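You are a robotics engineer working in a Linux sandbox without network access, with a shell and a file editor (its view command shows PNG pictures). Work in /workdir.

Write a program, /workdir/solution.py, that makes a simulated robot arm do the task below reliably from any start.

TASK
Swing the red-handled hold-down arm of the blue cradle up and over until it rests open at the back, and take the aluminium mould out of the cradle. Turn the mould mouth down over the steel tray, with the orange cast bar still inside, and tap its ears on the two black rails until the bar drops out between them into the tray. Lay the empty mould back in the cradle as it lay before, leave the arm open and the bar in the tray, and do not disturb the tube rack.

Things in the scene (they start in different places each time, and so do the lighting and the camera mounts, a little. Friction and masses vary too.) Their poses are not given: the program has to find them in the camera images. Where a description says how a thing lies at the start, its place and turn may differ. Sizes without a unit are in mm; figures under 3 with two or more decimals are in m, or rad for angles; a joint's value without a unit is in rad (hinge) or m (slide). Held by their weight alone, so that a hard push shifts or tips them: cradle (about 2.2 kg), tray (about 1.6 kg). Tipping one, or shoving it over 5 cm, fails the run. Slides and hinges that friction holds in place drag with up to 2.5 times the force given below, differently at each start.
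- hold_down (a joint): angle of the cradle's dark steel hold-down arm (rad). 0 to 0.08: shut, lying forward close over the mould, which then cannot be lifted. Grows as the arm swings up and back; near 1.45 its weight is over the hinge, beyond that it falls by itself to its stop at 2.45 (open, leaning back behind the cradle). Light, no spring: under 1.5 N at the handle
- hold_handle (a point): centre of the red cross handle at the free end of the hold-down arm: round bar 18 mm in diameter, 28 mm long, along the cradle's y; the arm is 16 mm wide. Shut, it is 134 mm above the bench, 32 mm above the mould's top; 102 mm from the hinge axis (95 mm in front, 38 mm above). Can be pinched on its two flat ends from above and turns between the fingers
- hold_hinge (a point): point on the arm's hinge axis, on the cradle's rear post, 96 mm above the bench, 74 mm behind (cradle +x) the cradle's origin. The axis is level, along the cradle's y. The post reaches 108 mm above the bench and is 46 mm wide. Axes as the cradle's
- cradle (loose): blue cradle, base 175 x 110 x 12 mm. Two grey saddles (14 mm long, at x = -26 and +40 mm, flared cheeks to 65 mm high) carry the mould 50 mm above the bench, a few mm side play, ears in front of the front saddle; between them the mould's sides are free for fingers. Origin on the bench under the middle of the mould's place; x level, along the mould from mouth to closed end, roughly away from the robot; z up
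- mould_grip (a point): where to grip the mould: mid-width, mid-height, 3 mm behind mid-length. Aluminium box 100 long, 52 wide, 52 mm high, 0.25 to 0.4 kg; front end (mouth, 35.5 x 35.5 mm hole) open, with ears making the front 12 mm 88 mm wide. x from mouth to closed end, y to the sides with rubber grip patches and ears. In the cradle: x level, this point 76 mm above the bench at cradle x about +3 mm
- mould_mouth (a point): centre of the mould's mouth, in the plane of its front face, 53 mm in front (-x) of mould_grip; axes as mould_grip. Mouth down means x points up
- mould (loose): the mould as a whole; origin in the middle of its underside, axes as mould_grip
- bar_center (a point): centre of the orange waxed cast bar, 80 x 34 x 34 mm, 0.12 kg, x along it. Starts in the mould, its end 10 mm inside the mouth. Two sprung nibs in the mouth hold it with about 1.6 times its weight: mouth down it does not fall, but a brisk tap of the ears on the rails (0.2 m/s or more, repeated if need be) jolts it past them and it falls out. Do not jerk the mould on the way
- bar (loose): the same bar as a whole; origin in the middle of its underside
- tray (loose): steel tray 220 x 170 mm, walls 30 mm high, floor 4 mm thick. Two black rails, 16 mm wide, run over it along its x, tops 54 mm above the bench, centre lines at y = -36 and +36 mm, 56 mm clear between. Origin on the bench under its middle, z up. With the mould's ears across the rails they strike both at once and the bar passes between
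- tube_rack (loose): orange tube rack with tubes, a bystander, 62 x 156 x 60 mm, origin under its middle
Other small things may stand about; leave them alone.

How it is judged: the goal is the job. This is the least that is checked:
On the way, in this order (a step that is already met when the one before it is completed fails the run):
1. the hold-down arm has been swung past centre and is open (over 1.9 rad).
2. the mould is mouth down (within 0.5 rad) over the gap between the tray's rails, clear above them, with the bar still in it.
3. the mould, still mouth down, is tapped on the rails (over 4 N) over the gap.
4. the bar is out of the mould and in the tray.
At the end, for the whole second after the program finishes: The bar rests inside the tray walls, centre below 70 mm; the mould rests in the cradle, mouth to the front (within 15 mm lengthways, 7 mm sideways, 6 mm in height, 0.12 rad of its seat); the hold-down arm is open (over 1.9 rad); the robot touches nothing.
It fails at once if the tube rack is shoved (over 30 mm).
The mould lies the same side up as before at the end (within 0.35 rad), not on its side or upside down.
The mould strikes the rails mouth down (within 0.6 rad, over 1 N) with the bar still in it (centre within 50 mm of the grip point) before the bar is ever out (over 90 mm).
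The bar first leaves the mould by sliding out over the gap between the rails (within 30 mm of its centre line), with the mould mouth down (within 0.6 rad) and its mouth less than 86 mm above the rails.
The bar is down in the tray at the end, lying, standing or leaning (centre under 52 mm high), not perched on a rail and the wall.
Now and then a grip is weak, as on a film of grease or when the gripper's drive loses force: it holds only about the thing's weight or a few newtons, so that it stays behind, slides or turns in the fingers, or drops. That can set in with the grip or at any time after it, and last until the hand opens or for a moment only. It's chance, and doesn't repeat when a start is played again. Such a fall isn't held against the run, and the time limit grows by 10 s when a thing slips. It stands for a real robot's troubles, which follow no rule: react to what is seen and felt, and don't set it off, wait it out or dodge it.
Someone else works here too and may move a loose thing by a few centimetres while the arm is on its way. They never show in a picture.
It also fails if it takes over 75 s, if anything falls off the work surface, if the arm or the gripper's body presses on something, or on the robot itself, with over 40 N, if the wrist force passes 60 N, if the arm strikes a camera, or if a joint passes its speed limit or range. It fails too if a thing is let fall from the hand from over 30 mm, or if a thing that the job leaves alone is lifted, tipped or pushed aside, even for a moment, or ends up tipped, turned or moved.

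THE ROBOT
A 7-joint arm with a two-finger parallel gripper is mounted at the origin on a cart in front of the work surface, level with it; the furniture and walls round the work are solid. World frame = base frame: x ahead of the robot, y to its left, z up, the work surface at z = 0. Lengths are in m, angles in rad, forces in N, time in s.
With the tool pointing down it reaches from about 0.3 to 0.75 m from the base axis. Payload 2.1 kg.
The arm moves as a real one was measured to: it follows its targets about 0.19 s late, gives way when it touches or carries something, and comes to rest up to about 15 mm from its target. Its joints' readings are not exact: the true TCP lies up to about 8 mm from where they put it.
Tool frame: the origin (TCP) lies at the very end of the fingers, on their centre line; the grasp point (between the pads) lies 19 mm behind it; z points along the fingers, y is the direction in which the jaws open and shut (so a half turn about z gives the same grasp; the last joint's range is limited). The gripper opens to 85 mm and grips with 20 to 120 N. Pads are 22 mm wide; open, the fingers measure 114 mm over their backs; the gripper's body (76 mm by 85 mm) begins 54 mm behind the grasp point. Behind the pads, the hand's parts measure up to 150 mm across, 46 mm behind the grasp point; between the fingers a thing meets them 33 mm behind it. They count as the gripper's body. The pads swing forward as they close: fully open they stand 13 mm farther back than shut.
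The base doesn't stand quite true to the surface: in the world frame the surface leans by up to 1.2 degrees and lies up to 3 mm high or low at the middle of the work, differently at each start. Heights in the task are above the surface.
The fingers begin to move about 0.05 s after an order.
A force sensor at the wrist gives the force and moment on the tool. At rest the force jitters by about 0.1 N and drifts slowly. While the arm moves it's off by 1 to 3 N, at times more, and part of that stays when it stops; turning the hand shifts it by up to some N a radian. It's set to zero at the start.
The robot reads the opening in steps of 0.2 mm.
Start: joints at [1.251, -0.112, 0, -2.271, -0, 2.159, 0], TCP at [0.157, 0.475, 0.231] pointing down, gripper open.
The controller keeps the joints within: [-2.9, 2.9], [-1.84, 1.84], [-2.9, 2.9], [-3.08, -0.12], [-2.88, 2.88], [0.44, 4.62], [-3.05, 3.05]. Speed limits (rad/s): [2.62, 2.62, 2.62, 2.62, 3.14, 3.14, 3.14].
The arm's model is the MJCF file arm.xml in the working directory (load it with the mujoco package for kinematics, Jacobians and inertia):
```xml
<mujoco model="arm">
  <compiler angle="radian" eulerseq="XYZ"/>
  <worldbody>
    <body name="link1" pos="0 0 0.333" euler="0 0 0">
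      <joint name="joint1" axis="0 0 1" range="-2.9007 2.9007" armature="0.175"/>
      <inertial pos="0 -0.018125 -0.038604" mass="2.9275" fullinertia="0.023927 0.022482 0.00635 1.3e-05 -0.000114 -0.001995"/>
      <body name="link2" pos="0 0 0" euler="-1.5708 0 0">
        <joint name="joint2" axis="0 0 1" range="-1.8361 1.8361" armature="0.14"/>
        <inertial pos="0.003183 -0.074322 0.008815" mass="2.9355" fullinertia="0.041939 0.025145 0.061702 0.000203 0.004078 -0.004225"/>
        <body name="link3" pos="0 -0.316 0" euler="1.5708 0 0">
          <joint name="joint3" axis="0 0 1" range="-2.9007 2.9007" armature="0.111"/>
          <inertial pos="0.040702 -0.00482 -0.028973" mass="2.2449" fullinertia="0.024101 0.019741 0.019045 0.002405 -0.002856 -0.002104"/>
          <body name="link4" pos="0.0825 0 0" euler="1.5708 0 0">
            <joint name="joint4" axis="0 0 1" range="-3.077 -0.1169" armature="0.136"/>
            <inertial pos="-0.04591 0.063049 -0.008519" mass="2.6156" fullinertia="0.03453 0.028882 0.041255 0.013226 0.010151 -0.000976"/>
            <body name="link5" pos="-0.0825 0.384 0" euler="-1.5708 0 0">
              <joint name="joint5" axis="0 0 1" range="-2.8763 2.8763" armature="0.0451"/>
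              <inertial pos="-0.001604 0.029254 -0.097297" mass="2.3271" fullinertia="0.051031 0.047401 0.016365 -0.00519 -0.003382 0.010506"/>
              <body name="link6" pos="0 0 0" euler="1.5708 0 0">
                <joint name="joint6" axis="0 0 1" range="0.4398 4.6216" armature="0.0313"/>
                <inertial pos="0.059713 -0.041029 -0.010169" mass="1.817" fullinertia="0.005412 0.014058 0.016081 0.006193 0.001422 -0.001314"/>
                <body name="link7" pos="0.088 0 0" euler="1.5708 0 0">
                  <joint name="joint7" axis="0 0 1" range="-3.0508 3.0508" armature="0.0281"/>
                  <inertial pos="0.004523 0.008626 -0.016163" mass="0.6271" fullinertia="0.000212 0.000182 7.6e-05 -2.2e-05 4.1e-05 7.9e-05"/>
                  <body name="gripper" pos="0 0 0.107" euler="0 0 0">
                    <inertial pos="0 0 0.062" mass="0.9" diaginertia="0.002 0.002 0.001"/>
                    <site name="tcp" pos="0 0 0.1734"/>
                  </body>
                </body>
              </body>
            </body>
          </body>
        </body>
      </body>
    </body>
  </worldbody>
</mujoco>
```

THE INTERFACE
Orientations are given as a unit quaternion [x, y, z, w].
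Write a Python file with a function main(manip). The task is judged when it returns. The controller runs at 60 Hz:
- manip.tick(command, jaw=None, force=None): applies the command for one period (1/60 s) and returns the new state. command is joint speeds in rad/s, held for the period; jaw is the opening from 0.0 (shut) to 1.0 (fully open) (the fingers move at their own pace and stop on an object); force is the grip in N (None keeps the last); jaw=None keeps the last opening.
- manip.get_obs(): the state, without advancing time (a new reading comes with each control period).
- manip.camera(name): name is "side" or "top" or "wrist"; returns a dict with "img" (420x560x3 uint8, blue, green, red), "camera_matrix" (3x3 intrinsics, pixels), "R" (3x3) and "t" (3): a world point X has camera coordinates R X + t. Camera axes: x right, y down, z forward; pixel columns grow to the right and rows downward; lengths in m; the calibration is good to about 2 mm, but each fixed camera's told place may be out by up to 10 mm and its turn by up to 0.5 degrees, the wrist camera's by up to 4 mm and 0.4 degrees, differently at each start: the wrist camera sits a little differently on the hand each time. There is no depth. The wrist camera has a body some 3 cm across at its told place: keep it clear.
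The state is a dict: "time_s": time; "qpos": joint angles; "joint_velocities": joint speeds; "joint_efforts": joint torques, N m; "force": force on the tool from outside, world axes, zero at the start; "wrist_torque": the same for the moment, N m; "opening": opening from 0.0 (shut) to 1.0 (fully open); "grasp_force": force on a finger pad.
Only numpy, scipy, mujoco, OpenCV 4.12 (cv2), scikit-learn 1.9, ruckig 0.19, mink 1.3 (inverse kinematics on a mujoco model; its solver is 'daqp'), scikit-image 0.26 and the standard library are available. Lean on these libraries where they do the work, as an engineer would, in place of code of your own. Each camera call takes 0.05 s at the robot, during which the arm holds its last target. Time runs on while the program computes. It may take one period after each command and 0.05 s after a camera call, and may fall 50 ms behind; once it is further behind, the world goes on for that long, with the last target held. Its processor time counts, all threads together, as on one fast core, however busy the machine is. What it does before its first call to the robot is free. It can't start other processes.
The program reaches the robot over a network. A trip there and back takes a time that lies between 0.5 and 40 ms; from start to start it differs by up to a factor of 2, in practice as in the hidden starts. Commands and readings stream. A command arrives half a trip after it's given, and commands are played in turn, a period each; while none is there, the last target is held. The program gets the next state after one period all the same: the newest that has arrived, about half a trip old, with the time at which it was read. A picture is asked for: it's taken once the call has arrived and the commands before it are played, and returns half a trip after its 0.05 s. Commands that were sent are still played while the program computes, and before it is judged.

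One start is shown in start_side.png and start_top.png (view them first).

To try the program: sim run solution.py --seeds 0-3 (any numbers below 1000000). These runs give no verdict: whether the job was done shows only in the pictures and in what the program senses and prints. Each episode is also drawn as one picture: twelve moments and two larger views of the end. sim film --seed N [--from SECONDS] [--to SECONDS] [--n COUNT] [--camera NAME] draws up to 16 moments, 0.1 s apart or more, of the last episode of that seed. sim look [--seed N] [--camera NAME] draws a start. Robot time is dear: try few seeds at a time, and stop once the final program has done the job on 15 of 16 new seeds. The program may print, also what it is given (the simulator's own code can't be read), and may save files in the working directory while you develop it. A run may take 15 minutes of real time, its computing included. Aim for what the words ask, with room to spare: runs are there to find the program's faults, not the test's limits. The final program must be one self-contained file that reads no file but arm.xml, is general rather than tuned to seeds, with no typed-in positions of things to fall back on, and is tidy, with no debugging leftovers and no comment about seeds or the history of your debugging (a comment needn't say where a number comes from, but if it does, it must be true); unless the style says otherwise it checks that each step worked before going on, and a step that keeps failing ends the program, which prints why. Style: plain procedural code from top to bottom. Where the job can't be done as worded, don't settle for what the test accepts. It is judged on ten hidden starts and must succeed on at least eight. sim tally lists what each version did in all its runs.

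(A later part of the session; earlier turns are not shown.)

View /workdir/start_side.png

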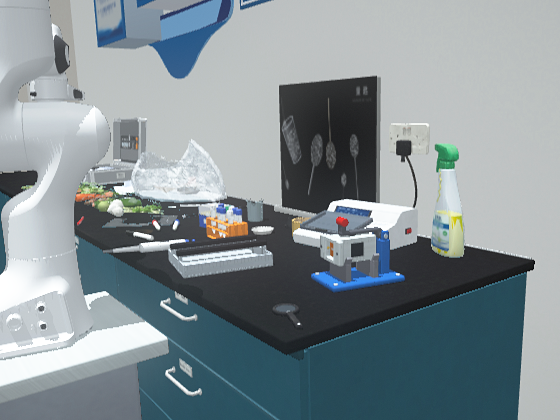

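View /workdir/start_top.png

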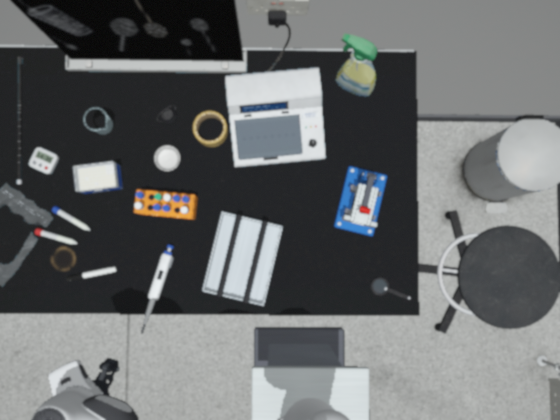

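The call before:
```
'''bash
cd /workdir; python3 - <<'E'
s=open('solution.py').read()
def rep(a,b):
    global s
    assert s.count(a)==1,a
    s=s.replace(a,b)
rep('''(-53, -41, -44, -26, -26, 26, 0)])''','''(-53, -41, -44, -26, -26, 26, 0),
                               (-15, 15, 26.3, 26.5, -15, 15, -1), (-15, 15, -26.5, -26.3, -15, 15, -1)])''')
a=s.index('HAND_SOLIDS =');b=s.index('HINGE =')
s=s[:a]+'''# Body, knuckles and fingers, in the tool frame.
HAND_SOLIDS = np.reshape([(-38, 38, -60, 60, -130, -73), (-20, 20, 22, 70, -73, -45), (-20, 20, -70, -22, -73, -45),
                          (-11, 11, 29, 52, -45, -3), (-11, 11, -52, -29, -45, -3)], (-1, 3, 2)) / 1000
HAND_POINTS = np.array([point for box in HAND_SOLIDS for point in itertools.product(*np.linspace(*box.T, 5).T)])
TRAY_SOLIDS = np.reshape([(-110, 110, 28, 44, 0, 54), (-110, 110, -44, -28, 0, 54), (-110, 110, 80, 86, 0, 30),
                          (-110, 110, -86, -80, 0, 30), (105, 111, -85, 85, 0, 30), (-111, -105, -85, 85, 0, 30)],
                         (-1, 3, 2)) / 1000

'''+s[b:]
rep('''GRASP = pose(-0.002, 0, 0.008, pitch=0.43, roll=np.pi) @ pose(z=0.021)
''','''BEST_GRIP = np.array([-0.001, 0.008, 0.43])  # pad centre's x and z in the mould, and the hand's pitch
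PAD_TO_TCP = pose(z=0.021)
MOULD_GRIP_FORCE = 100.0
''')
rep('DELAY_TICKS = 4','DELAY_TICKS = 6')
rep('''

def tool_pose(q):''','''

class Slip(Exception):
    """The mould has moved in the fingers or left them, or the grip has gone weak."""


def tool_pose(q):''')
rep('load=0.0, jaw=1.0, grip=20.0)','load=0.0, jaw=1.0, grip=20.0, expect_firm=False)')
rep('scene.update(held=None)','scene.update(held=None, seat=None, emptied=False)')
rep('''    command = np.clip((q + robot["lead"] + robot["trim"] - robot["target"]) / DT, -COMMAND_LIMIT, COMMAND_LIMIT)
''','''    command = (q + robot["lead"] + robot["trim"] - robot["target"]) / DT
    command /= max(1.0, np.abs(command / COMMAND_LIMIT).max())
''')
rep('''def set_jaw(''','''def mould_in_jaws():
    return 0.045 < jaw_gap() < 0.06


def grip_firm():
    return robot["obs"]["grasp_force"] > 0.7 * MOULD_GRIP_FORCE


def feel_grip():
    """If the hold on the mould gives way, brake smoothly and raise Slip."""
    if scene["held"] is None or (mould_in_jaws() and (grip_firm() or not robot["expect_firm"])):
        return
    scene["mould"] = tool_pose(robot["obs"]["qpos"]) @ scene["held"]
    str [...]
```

```text
seed 1: ran (30.75 s, 0.3 s of it while the program computed)
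  peaks (forces smoothed over 0.04 s; joint_speed as a share of its limit): {'wrist_N': 13.93, 'joint_speed': 0.59}
  printed:
       0.0 #1 CRADLE [-0.6 -2.2  0.   0.   0.  30.9] q=0.95 gap=85.1 gf=0
       0.0 #1 TRAY [-1.5  1.8  0.   0.   0.  12.6] q=0.85 gap=85.1 gf=0
       2.9 #2 CRADLE [  4.3 -30.7   3.2   0.    0.   -9.4] q=0.85 gap=63.7 gf=0
       3.7 #3 CRADLE [-0.3  0.1 -3.4  0.   0.   3.9] q=0.85 gap=63.7 gf=0
       handle (np.float64(0.05), array([ 0.2,  2.9, -0.2]))
       handle (np.float64(0.05), array([ 0.7,  5.2, -0.4]))
       handle (np.float64(2.35), array([2.7, 7.9, 1. ]))
     10.1 s: the hold-down arm is open
       11.6 #6 CRADLE [ 0.7 -3.5  0.2  0.   0.  11.5] q=0.90 gap=85.1 gf=0
       11.6 #6 MOULD [  0.3   2.4   0.5  -6.5 -10.8   3.7] q=0.88 gap=85.1 gf=0
       12.4 #7 CRADLE [ 0.4  0.7 -0.8  0.   0.   0.5] q=0.79 gap=85.1 gf=0
       12.4 #7 MOULD [  1.2  -0.5   2.7 -48.4 -80.6   5.4] q=0.87 gap=85.1 gf=0
       13.7 #8 MOULD [ 0.9  2.3 -0.   0.   0.   1. ] q=0.57 gap=85.1 gf=0
       14.2 #9 MOULD [ -3.4  -3.6  -5.4  -0.5 131.9   8. ] q=0.69 gap=50.7 gf=106
       14.2 #9 MOULD [-11.1  -3.8 -17.9  -0.4  26.7   8.1] q=0.54 gap=50.7 gf=106
       14.2 #9 MOULD [  -1.7   -3.8  -12.8   -0.  -179.7    2.2] q=0.68 gap=50.7 gf=106
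       14.2 #9 MOULD [ -30.3   -4.    -1.2   -0.6 -209.8    9.4] q=0.51 gap=50.7 gf=106
       14.2 #9 MOULD [   2.8    2.4  -18.1   -2.4 -460.7    5.6] q=0.51 gap=50.7 gf=106
       14.9 #10 MOULD [  2.   -0.    2.3  -0.  -88.4  -1.9] q=0.84 gap=50.7 gf=105
       17.2 #11 MOULD [-1.4  0.4 -1.3 -0.1 58.5 -1.2] q=0.69 gap=50.7 gf=105
       17.2 #11 MOULD [-29.7   0.6 -15.1   0.6 -52.2 -11.3] q=0.41 gap=50.7 gf=105
       17.2 #11 MOULD [ -10.4    1.3  -27.6   -0.1 -197.8   -3.8] q=0.53 gap=50.7 gf=105
       17.2 #11 MOULD [ -28.3    0.7    6.8   -1.1 -404.9   -0.7] q=0.37 gap=50.7 gf=105
       17.2 #11 MOULD [  -5.9    0.4  -16.3    0.3 -303.3  -14.4] q=0.48 gap=50.7 gf=105
       20.7 #12 MOULD [ 0.5  0.4  2.1  0.1 -1.1 -8.8] q=0.74 gap=50.7 gf=106
       20.7 #12 TRAY [-3.3  8.3  0.5 10.4  0.1 14.7] q=0.71 gap=50.7 gf=106
       21.4 #13 MOULD [0.1 0.2 0.5 0.  0.5 1. ] q=0.71 gap=50.7 gf=106
       21.4 #13 TRAY [ 0.   0.1 -0.1 -1.4 -0.  -0.7] q=0.74 gap=50.7 gf=106
     22.3 s: tapped the rails with 17 N
     23.8 s: the bar is in the tray
       23.8 #15 MOULD [ -3.7  -0.1 -20.3   0.1  56.   -8.8] q=0.70 gap=50.7 gf=111
     23.8 s: the grip on the mould gave way
       23.9 #16 MOULD [  0.4   0.1   0.4   0.1 -11.1   5. ] q=0.70 gap=50.7 gf=111
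     23.9 s: setting the mould down to grip it afresh
       24.7 #17 MOULD [ 0.  -0.1 -0.2 -0.  -0.5 -2.5] q=0.74 gap=50.7 gf=111
       24.7 #17 TRAY [ 0.2  0.8 -0.2 -1.4  0.  -1.3] q=0.60 gap=50.7 gf=111
       27.7 #18 MOULD [-0.1 -0.1 -0.2 -0.   3.3 -4.2] q=0.75 gap=50.7 gf=111
       27.7 #18 TRAY [-0.  -0.1 -0.1 -1.9 -0.   1.2] q=0.61 gap=50.7 gf=111
     29.4 s: stopped: could not stand the mould on the rails
    data/r6991116.pkl
seed 2: stopped at 75.00 s: out of time (75.0 s, 0.93 s of it while the program computed)
  peaks (forces smoothed over 0.04 s; joint_speed as a share of its limit): {'wrist_N': 9.64, 'joint_speed': 0.58}; upsets: ['tray was moved 19 mm at 16.0 s']
  printed:
       0.0 #1 CRADLE [ 0.2 -1.3  0.   0.   0.  -5.2] q=0.87 gap=85.1 gf=0
       0.0 #1 TRAY [-0.2  1.   0.   0.   0.  15.5] q=0.78 gap=85.1 gf=0
       2.2 #2 CRADLE [  5.8 -11.4  -0.5   0.    0.  -11.2] q=0.86 gap=63.7 gf=0
       2.8 #3 CRADLE [-0.6  0.1 -0.3  0.   0.   0.1] q=0.83 gap=63.7 gf=0
       handle (np.float64(0.0), array([-0.7, -1.7, -0.1]))
       handle (np.float64(0.0), array([-1.5, -0.4, -0.9]))
       handle (np.float64(2.4), array([0.8, 5.8, 0.1]))
      9.4 s: the hold-down arm is open
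       10.8 #6 CRADLE [-1.2 -4.4 -3.2  0.   0.   2.3] q=0.87 gap=85.1 gf=0
       10.8 #6 MOULD [   2.6   -0.     3.7  -28.5 -119.9    3.6] q=0.78 gap=85.1 gf=0
       11.7 #7 CRADLE [-0.4  1.4  0.8  0.   0.   1.8] q=0.86 gap=85.1 gf=0
       11.7 #7 MOULD [-1.7  0.5 -2.5 31.6 50.4 -0.1] q=0.83 gap=85.1 gf=0
       13.0 #8 MOULD [-1.5  1.2  0.5 -0.   0.   1.5] q=0.54 gap=85.1 gf=0
       13.5 #9 MOULD [-1.8  0.   0.3 -0.3 -9.  -0.6] q=0.72 gap=50.7 gf=106
       13.5 #9 MOULD [ -28.4    0.8  -10.7    2.4 -427.6  -19.5] q=0.51 gap=50.7 gf=106
       13.5 #9 MOULD [  -1.4    0.5  -29.9    0.1 -158.1   -9.7] q=0.70 gap=50.7 gf=106
       13.5 #9 MOULD [ -32.     0.8    3.6    0.9 -107.5  -19.3] q=0.46 gap=50.7 gf=106
       13.5 #9 MOULD [   1.8    0.3  -20.1   -2.  -469.9   -0.2] q=0.54 gap=50.7 gf=106
       14.2 #10 MOULD [-0.  -0.  -0.1 -0.3  0.4  0. ] q=0.75 gap=50.7 gf=105
       14.2 #10 MOULD [ -27.     1.   -25.2    1.  -333.7  -13.7] q=0.47 gap=50.7 gf=105
       14.2 #10 MOULD [  -0.2    0.4  -27.     0.2 -151.6   -9.6] q=0.70 gap=50.7 gf=105
       14.2 #10 MOULD [ -34.6    0.6   10.     2.2 -413.1  -15.4] q=0.50 gap=50.7 gf=105
       14.2 #10 MOULD [  18.7    0.1  -28.7   -0.8 -250.7  -15. ] q=0.37 gap=50.7 gf=105
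       16.7 #11 MOULD [-0.2 -0.  -0.5 -0.   4.9 -0.6] q=0.73 gap=50.7 gf=105
       16.7 #11 MOULD [ -26.2    4.1  -12.7    0.6 -361.6  -13.2] q=0.49 gap=50.7 gf=105
       16.7 #11 MOULD [  -0.1    1.1  -27.9    0.5 -154.5  -10.9] q=0.69 gap=50.7 gf=105
       16.7 #11 MOULD [ -27.9    3.3    5.8    1.5 -268.9  -12.3] q=0.45 gap=50.7 gf=105
       16.7 #11 MOULD [   7.6    0.6  -27.     4.6 -440.5   -6. ] q=0.56 gap=50.7 gf=105
       20.1 #12 MOULD [-2.3 -0.9 -5.8 -0.2 60.4  1.5] q=0.66 gap=50.7 gf=105
       20.1 #12 MOULD [ 1.  -0.4 -0.5  0.1 69.5 -7.3] q=0.48 gap=50.7 gf=105
       20.1 #12 MOULD [  -0.5    1.2  -24.6    0.2 -159.    -8.6] q=0.70 gap=50.7 gf=105
       20.1 #12 MOULD [ -31.     0.6   -0.1    0.3 -193.3   -7. ] q=0.40 gap=50.7 gf=105
       20.1 #12 MOULD [  15.2    2.   -24.2    0.1 -325.   -11.6] q=0.43 gap=50.7 gf=105
     20.1 s: the grip on the mould gave way
       20.4 #13 MOULD [ 0.   0.3  0.3 -0.  -0.4  0.8] q=0.70 gap=50.7 gf=105
     20.4 s: setting the mould down to grip it afresh
       22.9 #14 MOULD [ 0.2 -0.8 -2.6 -0.  -1.5 -0.7] q=0.72 gap=50.7 gf=106
       22.9 #14 CRADLE [0.8 5.6 0.  0.  0.  9.7] q=0.93 gap=50.7 gf=106
       26.8 #15 CRADLE [ -0.3  -6.9  -0.8   0.    0.  -12. ] q=0.88 gap=85.1 gf=0
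       26.8 #15 MOULD [   2.2    0.3    3.6   -6.5 -101.4   -2.4] q=0.78 gap=85.1 gf=0
       27.6 #16 CRADLE [-0.8  1.3 -0.1  0.   0.   2. ] q=0.85 gap=85.1 gf=0
       27.6 #16 MOULD [ -4.   -0.7  -4.6 -21.3 139.9   2.9] q=0.75 gap=85.1 gf=0
       28.9 #17 MOULD [-0.5  1.2  0.4  0.   0.   1.8] q=0.69 gap=85.1 gf=0
       29.4 #18 MOULD [  0.7  -0.5  -2.1   0.  -21.9  -1.9] q=0.67 gap=50.7 gf=105
       29.4 #18 MOULD [  -8.7    0.5   -9.6    2.5 -230.7  -19.6] q=0.48 gap=50.7 gf=105
       29.4 #18 MOULD [   2.4    0.5  -29.4   -0.2 -182.    -7.2] q=0.73 gap=50.7 gf=105
       29.4 #18 MOULD [ -37.1    0.8    1.1    4.5 -358.   -12.6] q=0.44 gap=50.7 gf=105
       29.4 #18 MOULD [  19.8    0.7  -27.5    2.4 -348.2   -2.8] q=0.43 gap=50.7 gf=105
       30.1 #19 MOULD [-0.  -0.  -0.2  0.  -0.3 -0.2] q=0.73 gap=50.7 gf=105
     30.1 s: setting the mould down to grip it afresh
       32.6 #20 MOULD [ 0.1  0.1 -0.2 -0.  -2.3 -0.9] q=0.72 gap=50.7 gf=105
       32.6 #20 CRADLE [1.4 5.5 0.  0.  0.  9.2] q=0.87 gap=50.7 gf=105
       36.5 #21 CRADLE [ -0.6  -6.7   0.1   0.    0.  -11. ] q=0.87 gap=85.1 gf=0
       36.5 #21 MOULD [   3.4    0.8    4.1  -29.4 -131.8    3.9] q=0.79 gap=85.1 gf=0
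       37.3 #22 CRADLE [-0.5  1.5  0.8  0.   0.   1.5] q=0.86 gap=85.1 gf=0
       37.3 #22 MOULD [ -4.1   0.2  -4.2  17.3 143.    3.3] q=0.75 gap=85.1 gf=0
       38.6 #23 MOULD [-1.4  0.7 -1.   0.   0.   1.4] q=0.66 gap=85.1 gf=0
       39.1 #24 MOULD [ -0.9  -0.5  -2.9  -0.  -18.5  -2.5] q=0.66 gap=50.7 gf=105
       39.1 #24 MOULD [-12.2   0.6 -17.5   0.3 -20.3 -13.8] q=0.51 gap=50.7 gf=105
       39.1 #24 MOULD [   1.1    0.5  -31.2    0.2 -172.2  -10.7] q=0.72 gap=50.7 gf=105
       39.1 #24 MOULD [ -34.5    1.    -2.1    1.  -222.6  -21.4] q=0.42 gap=50.7 gf=105
       39.1 #24 MOULD [  13.     0.5  -27.9    0.9 -571.2  -10. ] q=0.71 gap=50.7 gf=105
       39.8 #25 MOULD [ 0.  -0.  -0.3  0.   0.6  0.6] q=0.71 gap=50.7 gf=105
     39.8 s: setting the mould down to grip it afresh
       42.3 #26 MOULD [ 0.1  0.1  0.7  0.  -1.7  1. ] q=0.71 gap=50.7 gf=105
       42.3 #26 CRADLE [1.  5.3 0.  0.  0.  8.9] q=0.89 gap=50.7 gf=105
       46.2 #27 CRADLE [ -0.5  -6.8  -1.3   0.    0.  -11.1] q=0.88 gap=85.1 gf=0
       46.2 #27 MOULD [   2.8   -1.3    3.7  -28.1 -117.8   22.3] q=0.78 gap=85.1 gf=0
       47.0 #28 CRADLE [-0.2  1.2  3.1  0.   0.   3.6] q=0.82 gap=85.1 gf=0
       47.0 #28 MOULD [-1.6  0.8 -2.9 29.6 31.7 -3.2] q=0.90 gap=85.1 gf=0
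       48.3 #29 MOULD [-1.5  1.2 -0.1  0.  -0.  -0.8] q=0.52 gap=85.1 gf=0
       48.8 #30 MOULD [-1.7  0.  -1.1 -0.2  3.6 -3. ] q=0.72 gap=50.7 gf=106
       48.8 #30 MOULD [ -14.6    0.4    0.5    2.7 -288.9  -18.6] q=0.44 gap=50.7 gf=106
       48.8 #30 MOULD [  -0.8    0.4  -28.6   -0.2 -166.   -11.3] q=0.67 gap=50.7 gf=106
       48.8 #30 MOULD [ -38.9    0.7   13.     1.6 -364.   -13.7] q=0.43 gap=50.7 gf=106
       48.8 #30 MOULD [   6.    -4.6  -26.6    1.4 -444.7   -7.1] q=0.39 gap=50.7 gf=106
       49.5 #31 MOULD [ -5.2  -3.7 -12.6   0.3 137.7  -2. ] q=0.65 gap=50.7 gf=106
       49.5 #31 MOULD [  -8.9    0.5   -9.2    3.8 -169.8  -18.2] q=0.50 gap=50.7 gf=106
       49.5 #31 MOULD [   0.8    0.5  -29.5    0.9 -169.7   -8. ] q=0.73 gap=50.7 gf=106
       49.5 #31 MOULD [ -34.3    0.9    3.     3.3 -319.1  -19.3] q=0.44 gap=50.7 gf=106
       49.5 #31 MOULD [  11.9    0.5  -26.3    0.9 -569.2   -8.1] q=0.73 gap=50.7 gf=106
     49.5 s: setting the mould down to grip it afresh
       52.0 #32 MOULD [ 0.   0.   1.2 -0.  -2.3 -0.3] q=0.74 gap=50.7 gf=105
       52.0 #32 CRADLE [0.5 5.6 0.  0.  0.  5.1] q=0.92 gap=50.7 gf=105
       56.0 #33 CRADLE [-0.2 -6.9 -3.1  0.   0.  -9.9] q=0.88 gap=85.1 gf=0
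       56.0 #33 MOULD [   3.5    0.6    4.9   -4.6 -123.1   -0.9] q=0.80 gap=85.1 gf=0
       56.8 #34 CRADLE [-0.8  1.6  0.3  0.   0.   1.5] q=0.86 gap=85.1 gf=0
       56.8 #34 MOULD [ -4.1   0.1  -4.6  25.6 143.1  -1.8] q=0.79 gap=85.1 gf=0
       58.2 #35 MOULD [-1.   0.1 -0.7  0.   0.   3.2] q=0.65 gap=85.1 gf=0
       58.7 #36 MOULD [ -0.4  -0.4  -2.3   0.  -15.5  -1.6] q=0.67 gap=50.7 gf=105
       58.7 #36 MOULD [ -1.4  -0.6  -2.2  -0.1 383.   -3.2] q=0.69 gap=50.7 gf=105
       58.7 #36 MOULD [   0.7    0.5  -27.     0.2 -176.1   -6.4] q=0.73 gap=50.7 gf=105
       58.7 #36 MOULD [ -32.9    0.9   -2.7    0.8 -208.   -21. ] q=0.43 gap=50.7 gf=105
       58.7 #36 MOULD [  10.8    0.6  -27.6    2.6 -508.4   -2.8] q=0.37 gap=50.7 gf=105
       59.4 #37 MOULD [ 0.   0.  -3.  -0.   0.8 -0.4] q=0.74 gap=50.7 gf=105
     59.4 s: setting the mould down to grip it afresh
       61.8 #38 MOULD [ 0.1  0.1 -2.7  0.  -1.7 -2.5] q=0.72 gap=50.7 gf=105
       61.8 #38 CRADLE [ 1.2  5.4  0.   0.   0.  10.8] q=0.89 gap=50.7 gf=105
       65.7 #39 CRADLE [ -0.5  -6.9  -0.4   0.    0.  -11.9] q=0.88 gap=85.1 gf=0
       65.7 #39 MOULD [   4.2   -0.7    4.6  -37.5 -135.5   25. ] q=0.80 gap=85.1 gf=0
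       66.5 #40 CRADLE [-0.2  1.4  2.9  0.   0.   3. ] q=0.84 gap=85.1 gf=0
       66.5 #40 MOULD [ -4.6   0.4  -6.   11.9 143.8   3.4] q=0.79 gap=85.1 gf=0
       67.8 #41 MOULD [-1.5  1.1 -1.1  0.   0.  -0.1] q=0.65 gap=85.1 gf=0
       68.3 #42 MOULD [ -1.   -0.4  -3.2   0.  -16.4  -3.4] q=0.66 gap=50.7 gf=105
       68.3 #42 MOULD [  1.6   0.1   2.8  -0.1 -69.8 -11.3] q=0.46 gap=50.7 gf=105
       68.3 #42 MOULD [   0.9    0.5  -30.4    0.  -172.4   -8.5] q=0.71 gap=50.7 gf=105
       68.3 #42 MOULD [ -38.7    0.9    2.3    3.1 -351.8  -15. ] q=0.45 gap=50.7 gf=105
       68.3 #42 MOULD [  17.8    0.4  -27.8   -0.5 -343.7   -4.6] q=0.41 gap=50.7 gf=105
       69.0 #43 MOULD [-0.   0.  -1.2 -0.  -0.  -0.3] q=0.73 gap=50.7 gf=105
     69.0 s: setting the mould down to grip it afresh
       71.5 #44 MOULD [ 0.1  0.   0.6  0.  -2.2 -1.7] q=0.72 gap=50.7 gf=105
       71.5 #44 CRADLE [0.5 5.3 0.  0.  0.  5.1] q=0.89 gap=50.7 gf=105
seed 3: ran (67.95 s, 0.99 s of it while the program computed)
  peaks (forces smoothed over 0.04 s; joint_speed as a share of its limit): {'wrist_N': 14.21, 'joint_speed': 0.56}; upsets: ['tray was moved 25 mm at 1.3 s']
  printed:
       0.0 #1 CRADLE [  2.9  -1.7   0.    0.    0.  -10.5] q=0.90 gap=85.1 gf=0
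       0.0 #1 TRAY [ 2.2 -1.8  0.   0.   0.  12.7] q=0.82 gap=85.1 gf=0
       2.4 #2 CRADLE [ 4.5 -1.7 -2.5  0.   0.  -9.4] q=0.85 gap=63.7 gf=0
       3.1 #3 CRADLE [-0.1  0.7 -0.5  0.   0.   2.3] q=0.84 gap=63.7 gf=0
       handle (np.float64(0.0), array([-1.4,  2. , -0.7]))
       handle (np.float64(0.0), array([-1.1,  4.4, -1.4]))
       handle (np.float64(2.4), array([1.4, 6.5, 0.2]))
      9.6 s: the hold-down arm is open
       11.1 #6 CRADLE [ 0.7 -3.  -1.   0.   0.   5.3] q=0.88 gap=85.1 gf=0
       11.1 #6 MOULD [ -2.3   2.7   2.3   9.9 -63.8   2.1] q=0.78 gap=85.1 gf=0
       11.9 #7 CRADLE [-0.3  1.3 -1.2  0.   0.   3.1] q=0.83 gap=85.1 gf=0
       11.9 #7 MOULD [ -1.4  -1.7  -1.9 -65.   39.8  -2. ] q=0.75 gap=85.1 gf=0
       13.2 #8 MOULD [-0.1  1.8 -0.2 -0.   0.   2.4] q=0.71 gap=85.1 gf=0
       13.7 #9 MOULD [-1.  -1.  -2.1  0.   0.6  6. ] q=0.68 gap=50.7 gf=107
       13.7 #9 MOULD [ -10.9   -0.1    0.8   -3.5 -434.7   29.2] q=0.49 gap=50.7 gf=107
       13.7 #9 MOULD [   0.     0.6  -27.3    0.4 -171.1   14.4] q=0.71 gap=50.7 gf=107
       13.7 #9 MOULD [ -38.1   -0.9    4.1    1.6 -370.4   -1.2] q=0.52 gap=50.7 gf=107
       13.7 #9 MOULD [  13.7    1.3  -23.     1.  -386.3    6.1] q=0.39 gap=50.7 gf=107
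       14.4 #10 MOULD [-0.1  0.4  1.5  0.   0.7 -1.2] q=0.74 gap=50.7 gf=105
     14.4 s: setting the mould down to grip it afresh
       16.9 #11 MOULD [ 0.  -0.7 -1.4  0.   0.5 -5.4] q=0.66 gap=50.7 gf=105
       16.9 #11 CRADLE [0.1 4.5 0.  0.  0.  3. ] q=0.89 gap=50.7 gf=105
       20.8 #12 CRADLE [ 0.1 -5.9  0.3  0.   0.  -3. ] q=0.90 gap=85.1 gf=0
       20.8 #12 MOULD [  3.7   1.8   2.4  -9.2 -77.   28.9] q=0.83 gap=85.1 gf=0
       21.6 #13 CRADLE [ 0.   1.7 -0.1  0.   0.  -0.9] q=0.83 gap=85.1 gf=0
       21.6 #13 MOULD [ -3.5  -1.2  -2.8 -51.9 123.8   4.6] q=0.79 gap=85.1 gf=0
       22.9 #14 MOULD [ 0.5  1.3 -0.5 -0.   0.   2.7] q=0.51 gap=85.1 gf=0
       23.4 #15 MOULD [  1.9  -0.8  -2.8   0.3 -74.1  -6.5] q=0.69 gap=50.7 gf=107
       23.4 #15 MOULD [  0.7  -0.8  -3.4  -1.8 325.3  -5.9] q=0.71 gap=50.7 gf=107
       23.4 #15 MOULD [   3.6    1.4  -26.5   -0.5 -231.6    3.2] q=0.58 gap=50.7 gf=107
       23.4 #15 MOULD [ -26.5   -0.2   -3.4    0.1 -169.8   -6.6] q=0.43 gap=50.7 gf=107
       23.4 #15 MOULD [  18.4    1.3  -23.    -0.6 -318.4    0. ] q=0.36 gap=50.7 gf=107
       24.1 #16 MOULD [ 0.  -0.1  0.3 -0.   1.1 -2.2] q=0.66 gap=50.7 gf=106
       26.5 #17 MOULD [ -5.2   1.9 -16.6   0.9  71.   10.9] q=0.70 gap=50.7 gf=106
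     26.5 s: the grip on the mould gave way
       26.6 #18 MOULD [ -3.2  -0.9  -3.2   0.  129.3   0. ] q=0.72 gap=50.7 gf=106
       26.6 #18 MOULD [  1.5   1.1  -0.   -1.  292.8 -10.6] q=0.50 gap=50.7 gf=106
       26.6 #18 MOULD [  -2.2   -1.1  -11.6   -0.5 -187.8   -2.7] q=0.72 gap=50.7 gf=106
       26.6 #18 MOULD [ -12.7   -1.1    9.    -0.1 -198.2   -5. ] q=0.44 gap=50.7 gf=106
       26.6 #18 MOULD [-23.7  -1.2 -25.8   0.1 119.7  15. ] q=0.38 gap=50.7 gf=106
     26.6 s: setting the mould down to grip it afresh
       28.8 #19 MOULD [-0.1  0.1  1.2 -0.   1.8 -0.9] q=0.69 gap=50.7 gf=106
       28.8 #19 CRADLE [-0.1  3.7  0.   0.   0.   3.7] q=0.90 gap=50.7 gf=106
       32.6 #20 CRADLE [ 0.2 -5.5  0.4  0.   0.  -4. ] q=0.88 gap=85.1 gf=0
       32.6 #20 MOULD [  4.1   2.1   1.5  -3.5 -50.3  20. ] q=0.82 gap=85.1 gf=0
       33.4 #21 CRADLE [-0.1  0.8 -1.   0.   0.  -1.6] q=0.77 gap=85.1 gf=0
       33.4 #21 MOULD [ -1.3  -0.6  -1.8 -41.2 -13.5   2.1] q=0.74 gap=85.1 gf=0
       34.8 #22 MOULD [-0.6  2.9 -0.1  0.   0.   8.3] q=0.66 gap=85.1 gf=0
       35.3 #23 MOULD [ -0.9  -0.9  -1.4  -0.  -13.6  -5.6] q=0.64 gap=50.7 gf=106
       35.3 #23 MOULD [  -9.5    0.2  -10.6    2.6 -130.5  -26.9] q=0.50 gap=50.7 gf=106
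       35.3 #23 MOULD [   3.5   -0.   -19.8   -0.1 -432.5  -13.9] q=0.59 gap=50.7 gf=106
       35.3 #23 MOULD [ -31.2    0.5    5.1    0.9 -315.3  -20.4] q=0.39 gap=50.7 gf=106
       35.3 #23 MOULD [  19.2   -0.4  -27.9    0.8 -203.5  -20.8] q=0.38 gap=50.7 gf=106
       36.0 #24 MOULD [ 0.1 -0.3 -0.2  0.  -8.7 -3.7] q=0.64 gap=50.7 gf=105
       38.3 #25 MOULD [ 0.1 -0.7 -1.2 -0.  -3.9 -4.8] q=0.61 gap=50.7 gf=105
       38.3 #25 MOULD [ -9.    0.7 -13.6   0.1 -13.1  -7.5] q=0.45 gap=50.7 gf=105
       38.3 #25 MOULD [   0.4    0.8  -26.8    1.  -164.3  -10.5] q=0.69 gap=50.7 gf=105
       38.3 #25 MOULD [ -28.6    1.1    0.6    0.3 -200.9  -18.4] q=0.43 gap=50.7 gf=105
       38.3 #25 MOULD [ -0.8  -0.1   4.6   0.1 -44.3 -11.6] q=0.35 gap=50.7 gf=105
     38.3 s: the grip on the mould gave way
       38.5 #26 MOULD [-0.   0.  -0.4 -0.   0.9 -0.6] q=0.70 gap=50.7 gf=105
     38.5 s: setting the mould down to grip it afresh
       40.6 #27 MOULD [-0.2  0.2  0.2  0.   3.4 -2. ] q=0.69 gap=50.7 gf=105
       40.6 #27 CRADLE [-0.  5.  0.  0.  0.  7.] q=0.92 gap=50.7 gf=105
       44.5 #28 CRADLE [ 0.1 -5.8  1.1  0.   0.  -4.1] q=0.86 gap=85.1 gf=0
       44.5 #28 MOULD [ -3.    2.7  -2.4  14.9 139.1 -54.7] q=0.79 gap=85.1 gf=0
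       45.3 #29 CRADLE [-0.5  0.9 -0.9  0.   0.   0.3] q=0.81 gap=85.1 gf=0
       45.3 #29 MOULD [   5.7   -0.4    7.9  -31.2 -266.8    1.3] q=0.77 gap=85.1 gf=0
       45.9 #30 CRADLE [0.2 1.1 0.6 0.  0.  1.2] q=0.82 gap=85.1 gf=0
       45.9 #30 MOULD [ -3.8  -1.1  -4.9 -27.5 143.5   0.3] q=0.79 gap=85.1 gf=0
       47.3 #31 MOULD [-0.1  2.2 -0.4  0.   0.   5.9] q=0.66 gap=85.1 gf=0
       47.8 #32 MOULD [  0.   -0.7  -1.8   0.  -21.5  25.6] q=0.64 gap=50.7 gf=106
       47.8 #32 MOULD [ -9.5   0.4 -14.8  -0.2 359.7   7. ] q=0.63 gap=50.7 gf=106
       47.8 #32 MOULD [   0.8   -0.2  -26.9   -0.2 -174.8   11.8] q=0.67 gap=50.7 gf=106
       47.8 #32 MOULD [ -32.5   -1.3    3.8    0.7 -330.3    7.1] q=0.44 gap=50.7 gf=106
       47.8 #32 MOULD [   2.9   -0.   -32.7   -1.1 -245.4   24.1] q=0.36 gap=50.7 gf=106
       48.5 #33 MOULD [-0.  -0.1 -2.7  0.  -1.3 -0.6] q=0.68 gap=50.7 gf=106
     48.5 s: setting the mould down to grip it afresh
       51.0 #34 MOULD [  0.    0.3 -23.6  -0.   -4.6  -3.1] q=0.65 gap=50.7 gf=106
       51.0 #34 CRADLE [0.  3.8 0.  0.  0.  2.2] q=0.90 gap=50.7 gf=106
       54.8 #35 CRADLE [ 0.2 -5.9  0.4  0.   0.  -4.9] q=0.86 gap=85.1 gf=0
       54.8 #35 MOULD [  2.7   1.6   0.6   1.7 -15.  -30.4] q=0.83 gap=85.1 gf=0
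       55.6 #36 CRADLE [-0.3  0.8 -1.2  0.   0.  -0.4] q=0.80 gap=85.1 gf=0
       55.6 #36 MOULD [ -0.4  -0.7  -0.6 -32.7 -12.5   2.9] q=0.73 gap=85.1 gf=0
       57.0 #37 MOULD [-0.6  2.7 -0.3  0.   0.   5.3] q=0.66 gap=85.1 gf=0
       57.5 #38 MOULD [ -0.5  -0.8  -1.6   0.  -10.2  24.6] q=0.64 gap=50.7 gf=106
       57.5 #38 MOULD [-11.5   1.3 -16.7  -0.2 367.9   8.8] q=0.60 gap=50.7 gf=106
       57.5 #38 MOULD [   0.1    1.   -25.2   -0.2 -173.4   12.3] q=0.67 gap=50.7 gf=106
       57.5 #38 MOULD [-20.2  -0.6   0.3  -0.1 -88.7  -8.7] q=0.39 gap=50.7 gf=106
       57.5 #38 MOULD [  15.7    1.4  -24.1    0.4 -344.3   11.2] q=0.37 gap=50.7 gf=106
       58.2 #39 MOULD [ 0.  -1.4 -2.9  0.   0.9 -0.6] q=0.66 gap=50.7 gf=105
     58.2 s: setting the mould down to grip it afresh
       60.6 #40 CRADLE [ 0.3 -0.7  1.   0.   0.   0.5] q=0.90 gap=85.1 gf=0
       60.6 #40 MOULD [   5.6   -0.5    3.1  -39.6 -117.2   13.2] q=0.76 gap=85.1 gf=0
       61.4 #41 CRADLE [ 0.1  1.8  0.4  0.   0.  -0.4] q=0.84 gap=85.1 gf=0
       61.4 #41 MOULD [-0.7 -0.  -0.6  4.1 23.1  1.9] q=0.76 gap=85.1 gf=0
       62.7 #42 MOULD [-0.7  1.8 -0.9  0.   0.   7.6] q=0.53 gap=85.1 gf=0
       63.2 #43 MOULD [-1.1 -0.3 -1.3 -0.1 -0.3  0.3] q=0.68 gap=50.7 gf=106
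       63.2 #43 MOULD [ -9.1   0.  -12.9  -0.1  34.2  -4.9] q=0.46 gap=50.7 gf=106
       63.2 #43 MOULD [  -0.5   -0.3   -1.7    1.6 -396.9    0.6] q=0.67 gap=50.7 gf=106
       63.2 #43 MOULD [ -33.5    0.1    1.3    0.5 -259.3  -11.6] q=0.44 gap=50.7 gf=106
       63.2 #43 MOULD [   8.1    1.5  -32.4   -0.8 -388.3   -5.1] q=0.41 gap=50.7 gf=106
       64.0 #44 MOULD [-2.2 -0.3 -3.3  0.  77.3  3.4] q=0.58 gap=50.7 gf=106
       64.0 #44 MOULD [  -9.4    0.7   -1.2   -2.5 -365.1    8.9] q=0.46 gap=50.7 gf=106
       64.0 #44 MOULD [  -0.6    1.6  -21.7    0.2 -169.2   -4.1] q=0.62 gap=50.7 gf=106
       64.0 #44 MOULD [ -32.5    0.4   -0.3    2.2 -234.    -9.4] q=0.50 gap=50.7 gf=106
       64.0 #44 MOULD [  14.8    0.3  -22.9    1.  -339.    -2.3] q=0.35 gap=50.7 gf=106
     64.0 s: setting the mould down to grip it afresh
       66.5 #45 CRADLE [ 0.  -2.  -0.   0.   0.   1.2] q=0.87 gap=85.1 gf=0
       66.5 #45 MOULD [  4.4  -0.2   0.2 -59.2 -41.8  -0. ] q=0.74 gap=85.1 gf=0
     66.5 s: stopped: the mould keeps slipping or will not seat
    data/r6517047.pkl
seed 4: stopped at 23.12 s: the arm or the gripper's body pressed on something with over 40 N (gripper body on mould_c3) (23.12 s, 0.18 s of it while the program computed)
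  peaks (forces smoothed over 0.04 s; joint_speed as a share of its limit): {'wrist_N': 10.5, 'joint_speed': 0.51}
  printed:
       0.0 #1 CRADLE [  1.5   0.2   0.    0.    0.  -26.9] q=0.94 gap=85.1 gf=0
       0.0 #1 TRAY [  0.4   2.    0.    0.    0.  -18.5] q=0.77 gap=85.1 gf=0
       2.1 #2 CRADLE [19.4 -9.2 -1.6  0.   0.  -0.1] q=0.89 gap=63.7 gf=0
       2.9 #3 CRADLE [-0.9  0.  -1.   0.   0.   1.2] q=0.83 gap=63.7 gf=0
       handle (np.float64(0.0), array([0.5, 1.9, 0. ]))
       handle (np.float64(0.0), array([-0.2,  3.2, -0.7]))
       handle (np.float64(2.45), array([2.6, 7.6, 1.1]))
      9.4 s: the hold-down arm is open
       10.8 #6 CRADLE [-2.  -3.4 -1.7  0.   0.   3.1] q=0.89 gap=85.1 gf=0
       10.8 #6 MOULD [  1.    1.7   0.4 -37.8 -20.7   5.3] q=0.93 gap=85.1 gf=0
       11.7 #7 CRADLE [-1.4  0.3 -0.6  0.   0.  -0.8] q=0.78 gap=85.1 gf=0
       11.7 #7 MOULD [ -0.8  -0.   -0.7 -46.6  -3.1  -4.1] q=0.71 gap=85.1 gf=0
       13.0 #8 MOULD [-1.7  1.2 -1.7  0.   0.   1.7] q=0.68 gap=85.1 gf=0
       13.5 #9 MOULD [-1.3 -1.  -0.3  0.   0.5  3.9] q=0.62 gap=50.9 gf=102
       13.5 #9 MOULD [  -9.2   -0.4   -6.4    1.4 -211.1  -15.4] q=0.50 gap=50.9 gf=102
       13.5 #9 MOULD [  -0.2   -0.4  -23.     0.2 -222.7   -7.6] q=0.62 gap=50.9 gf=102
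       13.5 #9 MOULD [ -35.8   -0.3    2.7    1.2 -306.4   -6.6] q=0.46 gap=50.9 gf=102
       13.5 #9 MOULD [  15.3   -0.1  -25.5    0.9 -340.8   -4.2] q=0.41 gap=50.9 gf=102
       14.2 #10 MOULD [-1.4  0.  -4.9 -0.1 53.7 -0.7] q=0.71 gap=50.9 gf=101
     14.2 s: setting the mould down to grip it afresh
       16.7 #11 MOULD [ 0.   0.1  0.4 -0.   1.9 -0.4] q=0.68 gap=50.9 gf=101
       16.7 #11 CRADLE [2.9 5.6 0.  0.  0.  9.8] q=0.88 gap=50.9 gf=101
       20.6 #12 CRADLE [ -1.5  -6.    1.    0.    0.  -10.9] q=0.89 gap=85.1 gf=0
       20.6 #12 MOULD [  3.2   2.2   2.8  10.2 -59.7  -5.1] q=0.81 gap=85.1 gf=0
       21.4 #13 CRADLE [-1.3  1.  -0.7  0.   0.   2.1] q=0.86 gap=85.1 gf=0
       21.4 #13 MOULD [ -3.8  -1.7  -4.6 -67.7 135.    2.6] q=0.75 gap=85.1 gf=0
       22.8 #14 MOULD [-1.3  0.5  1.  -0.  -0.  -3.9] q=0.52 gap=85.1 gf=0
4 run
```

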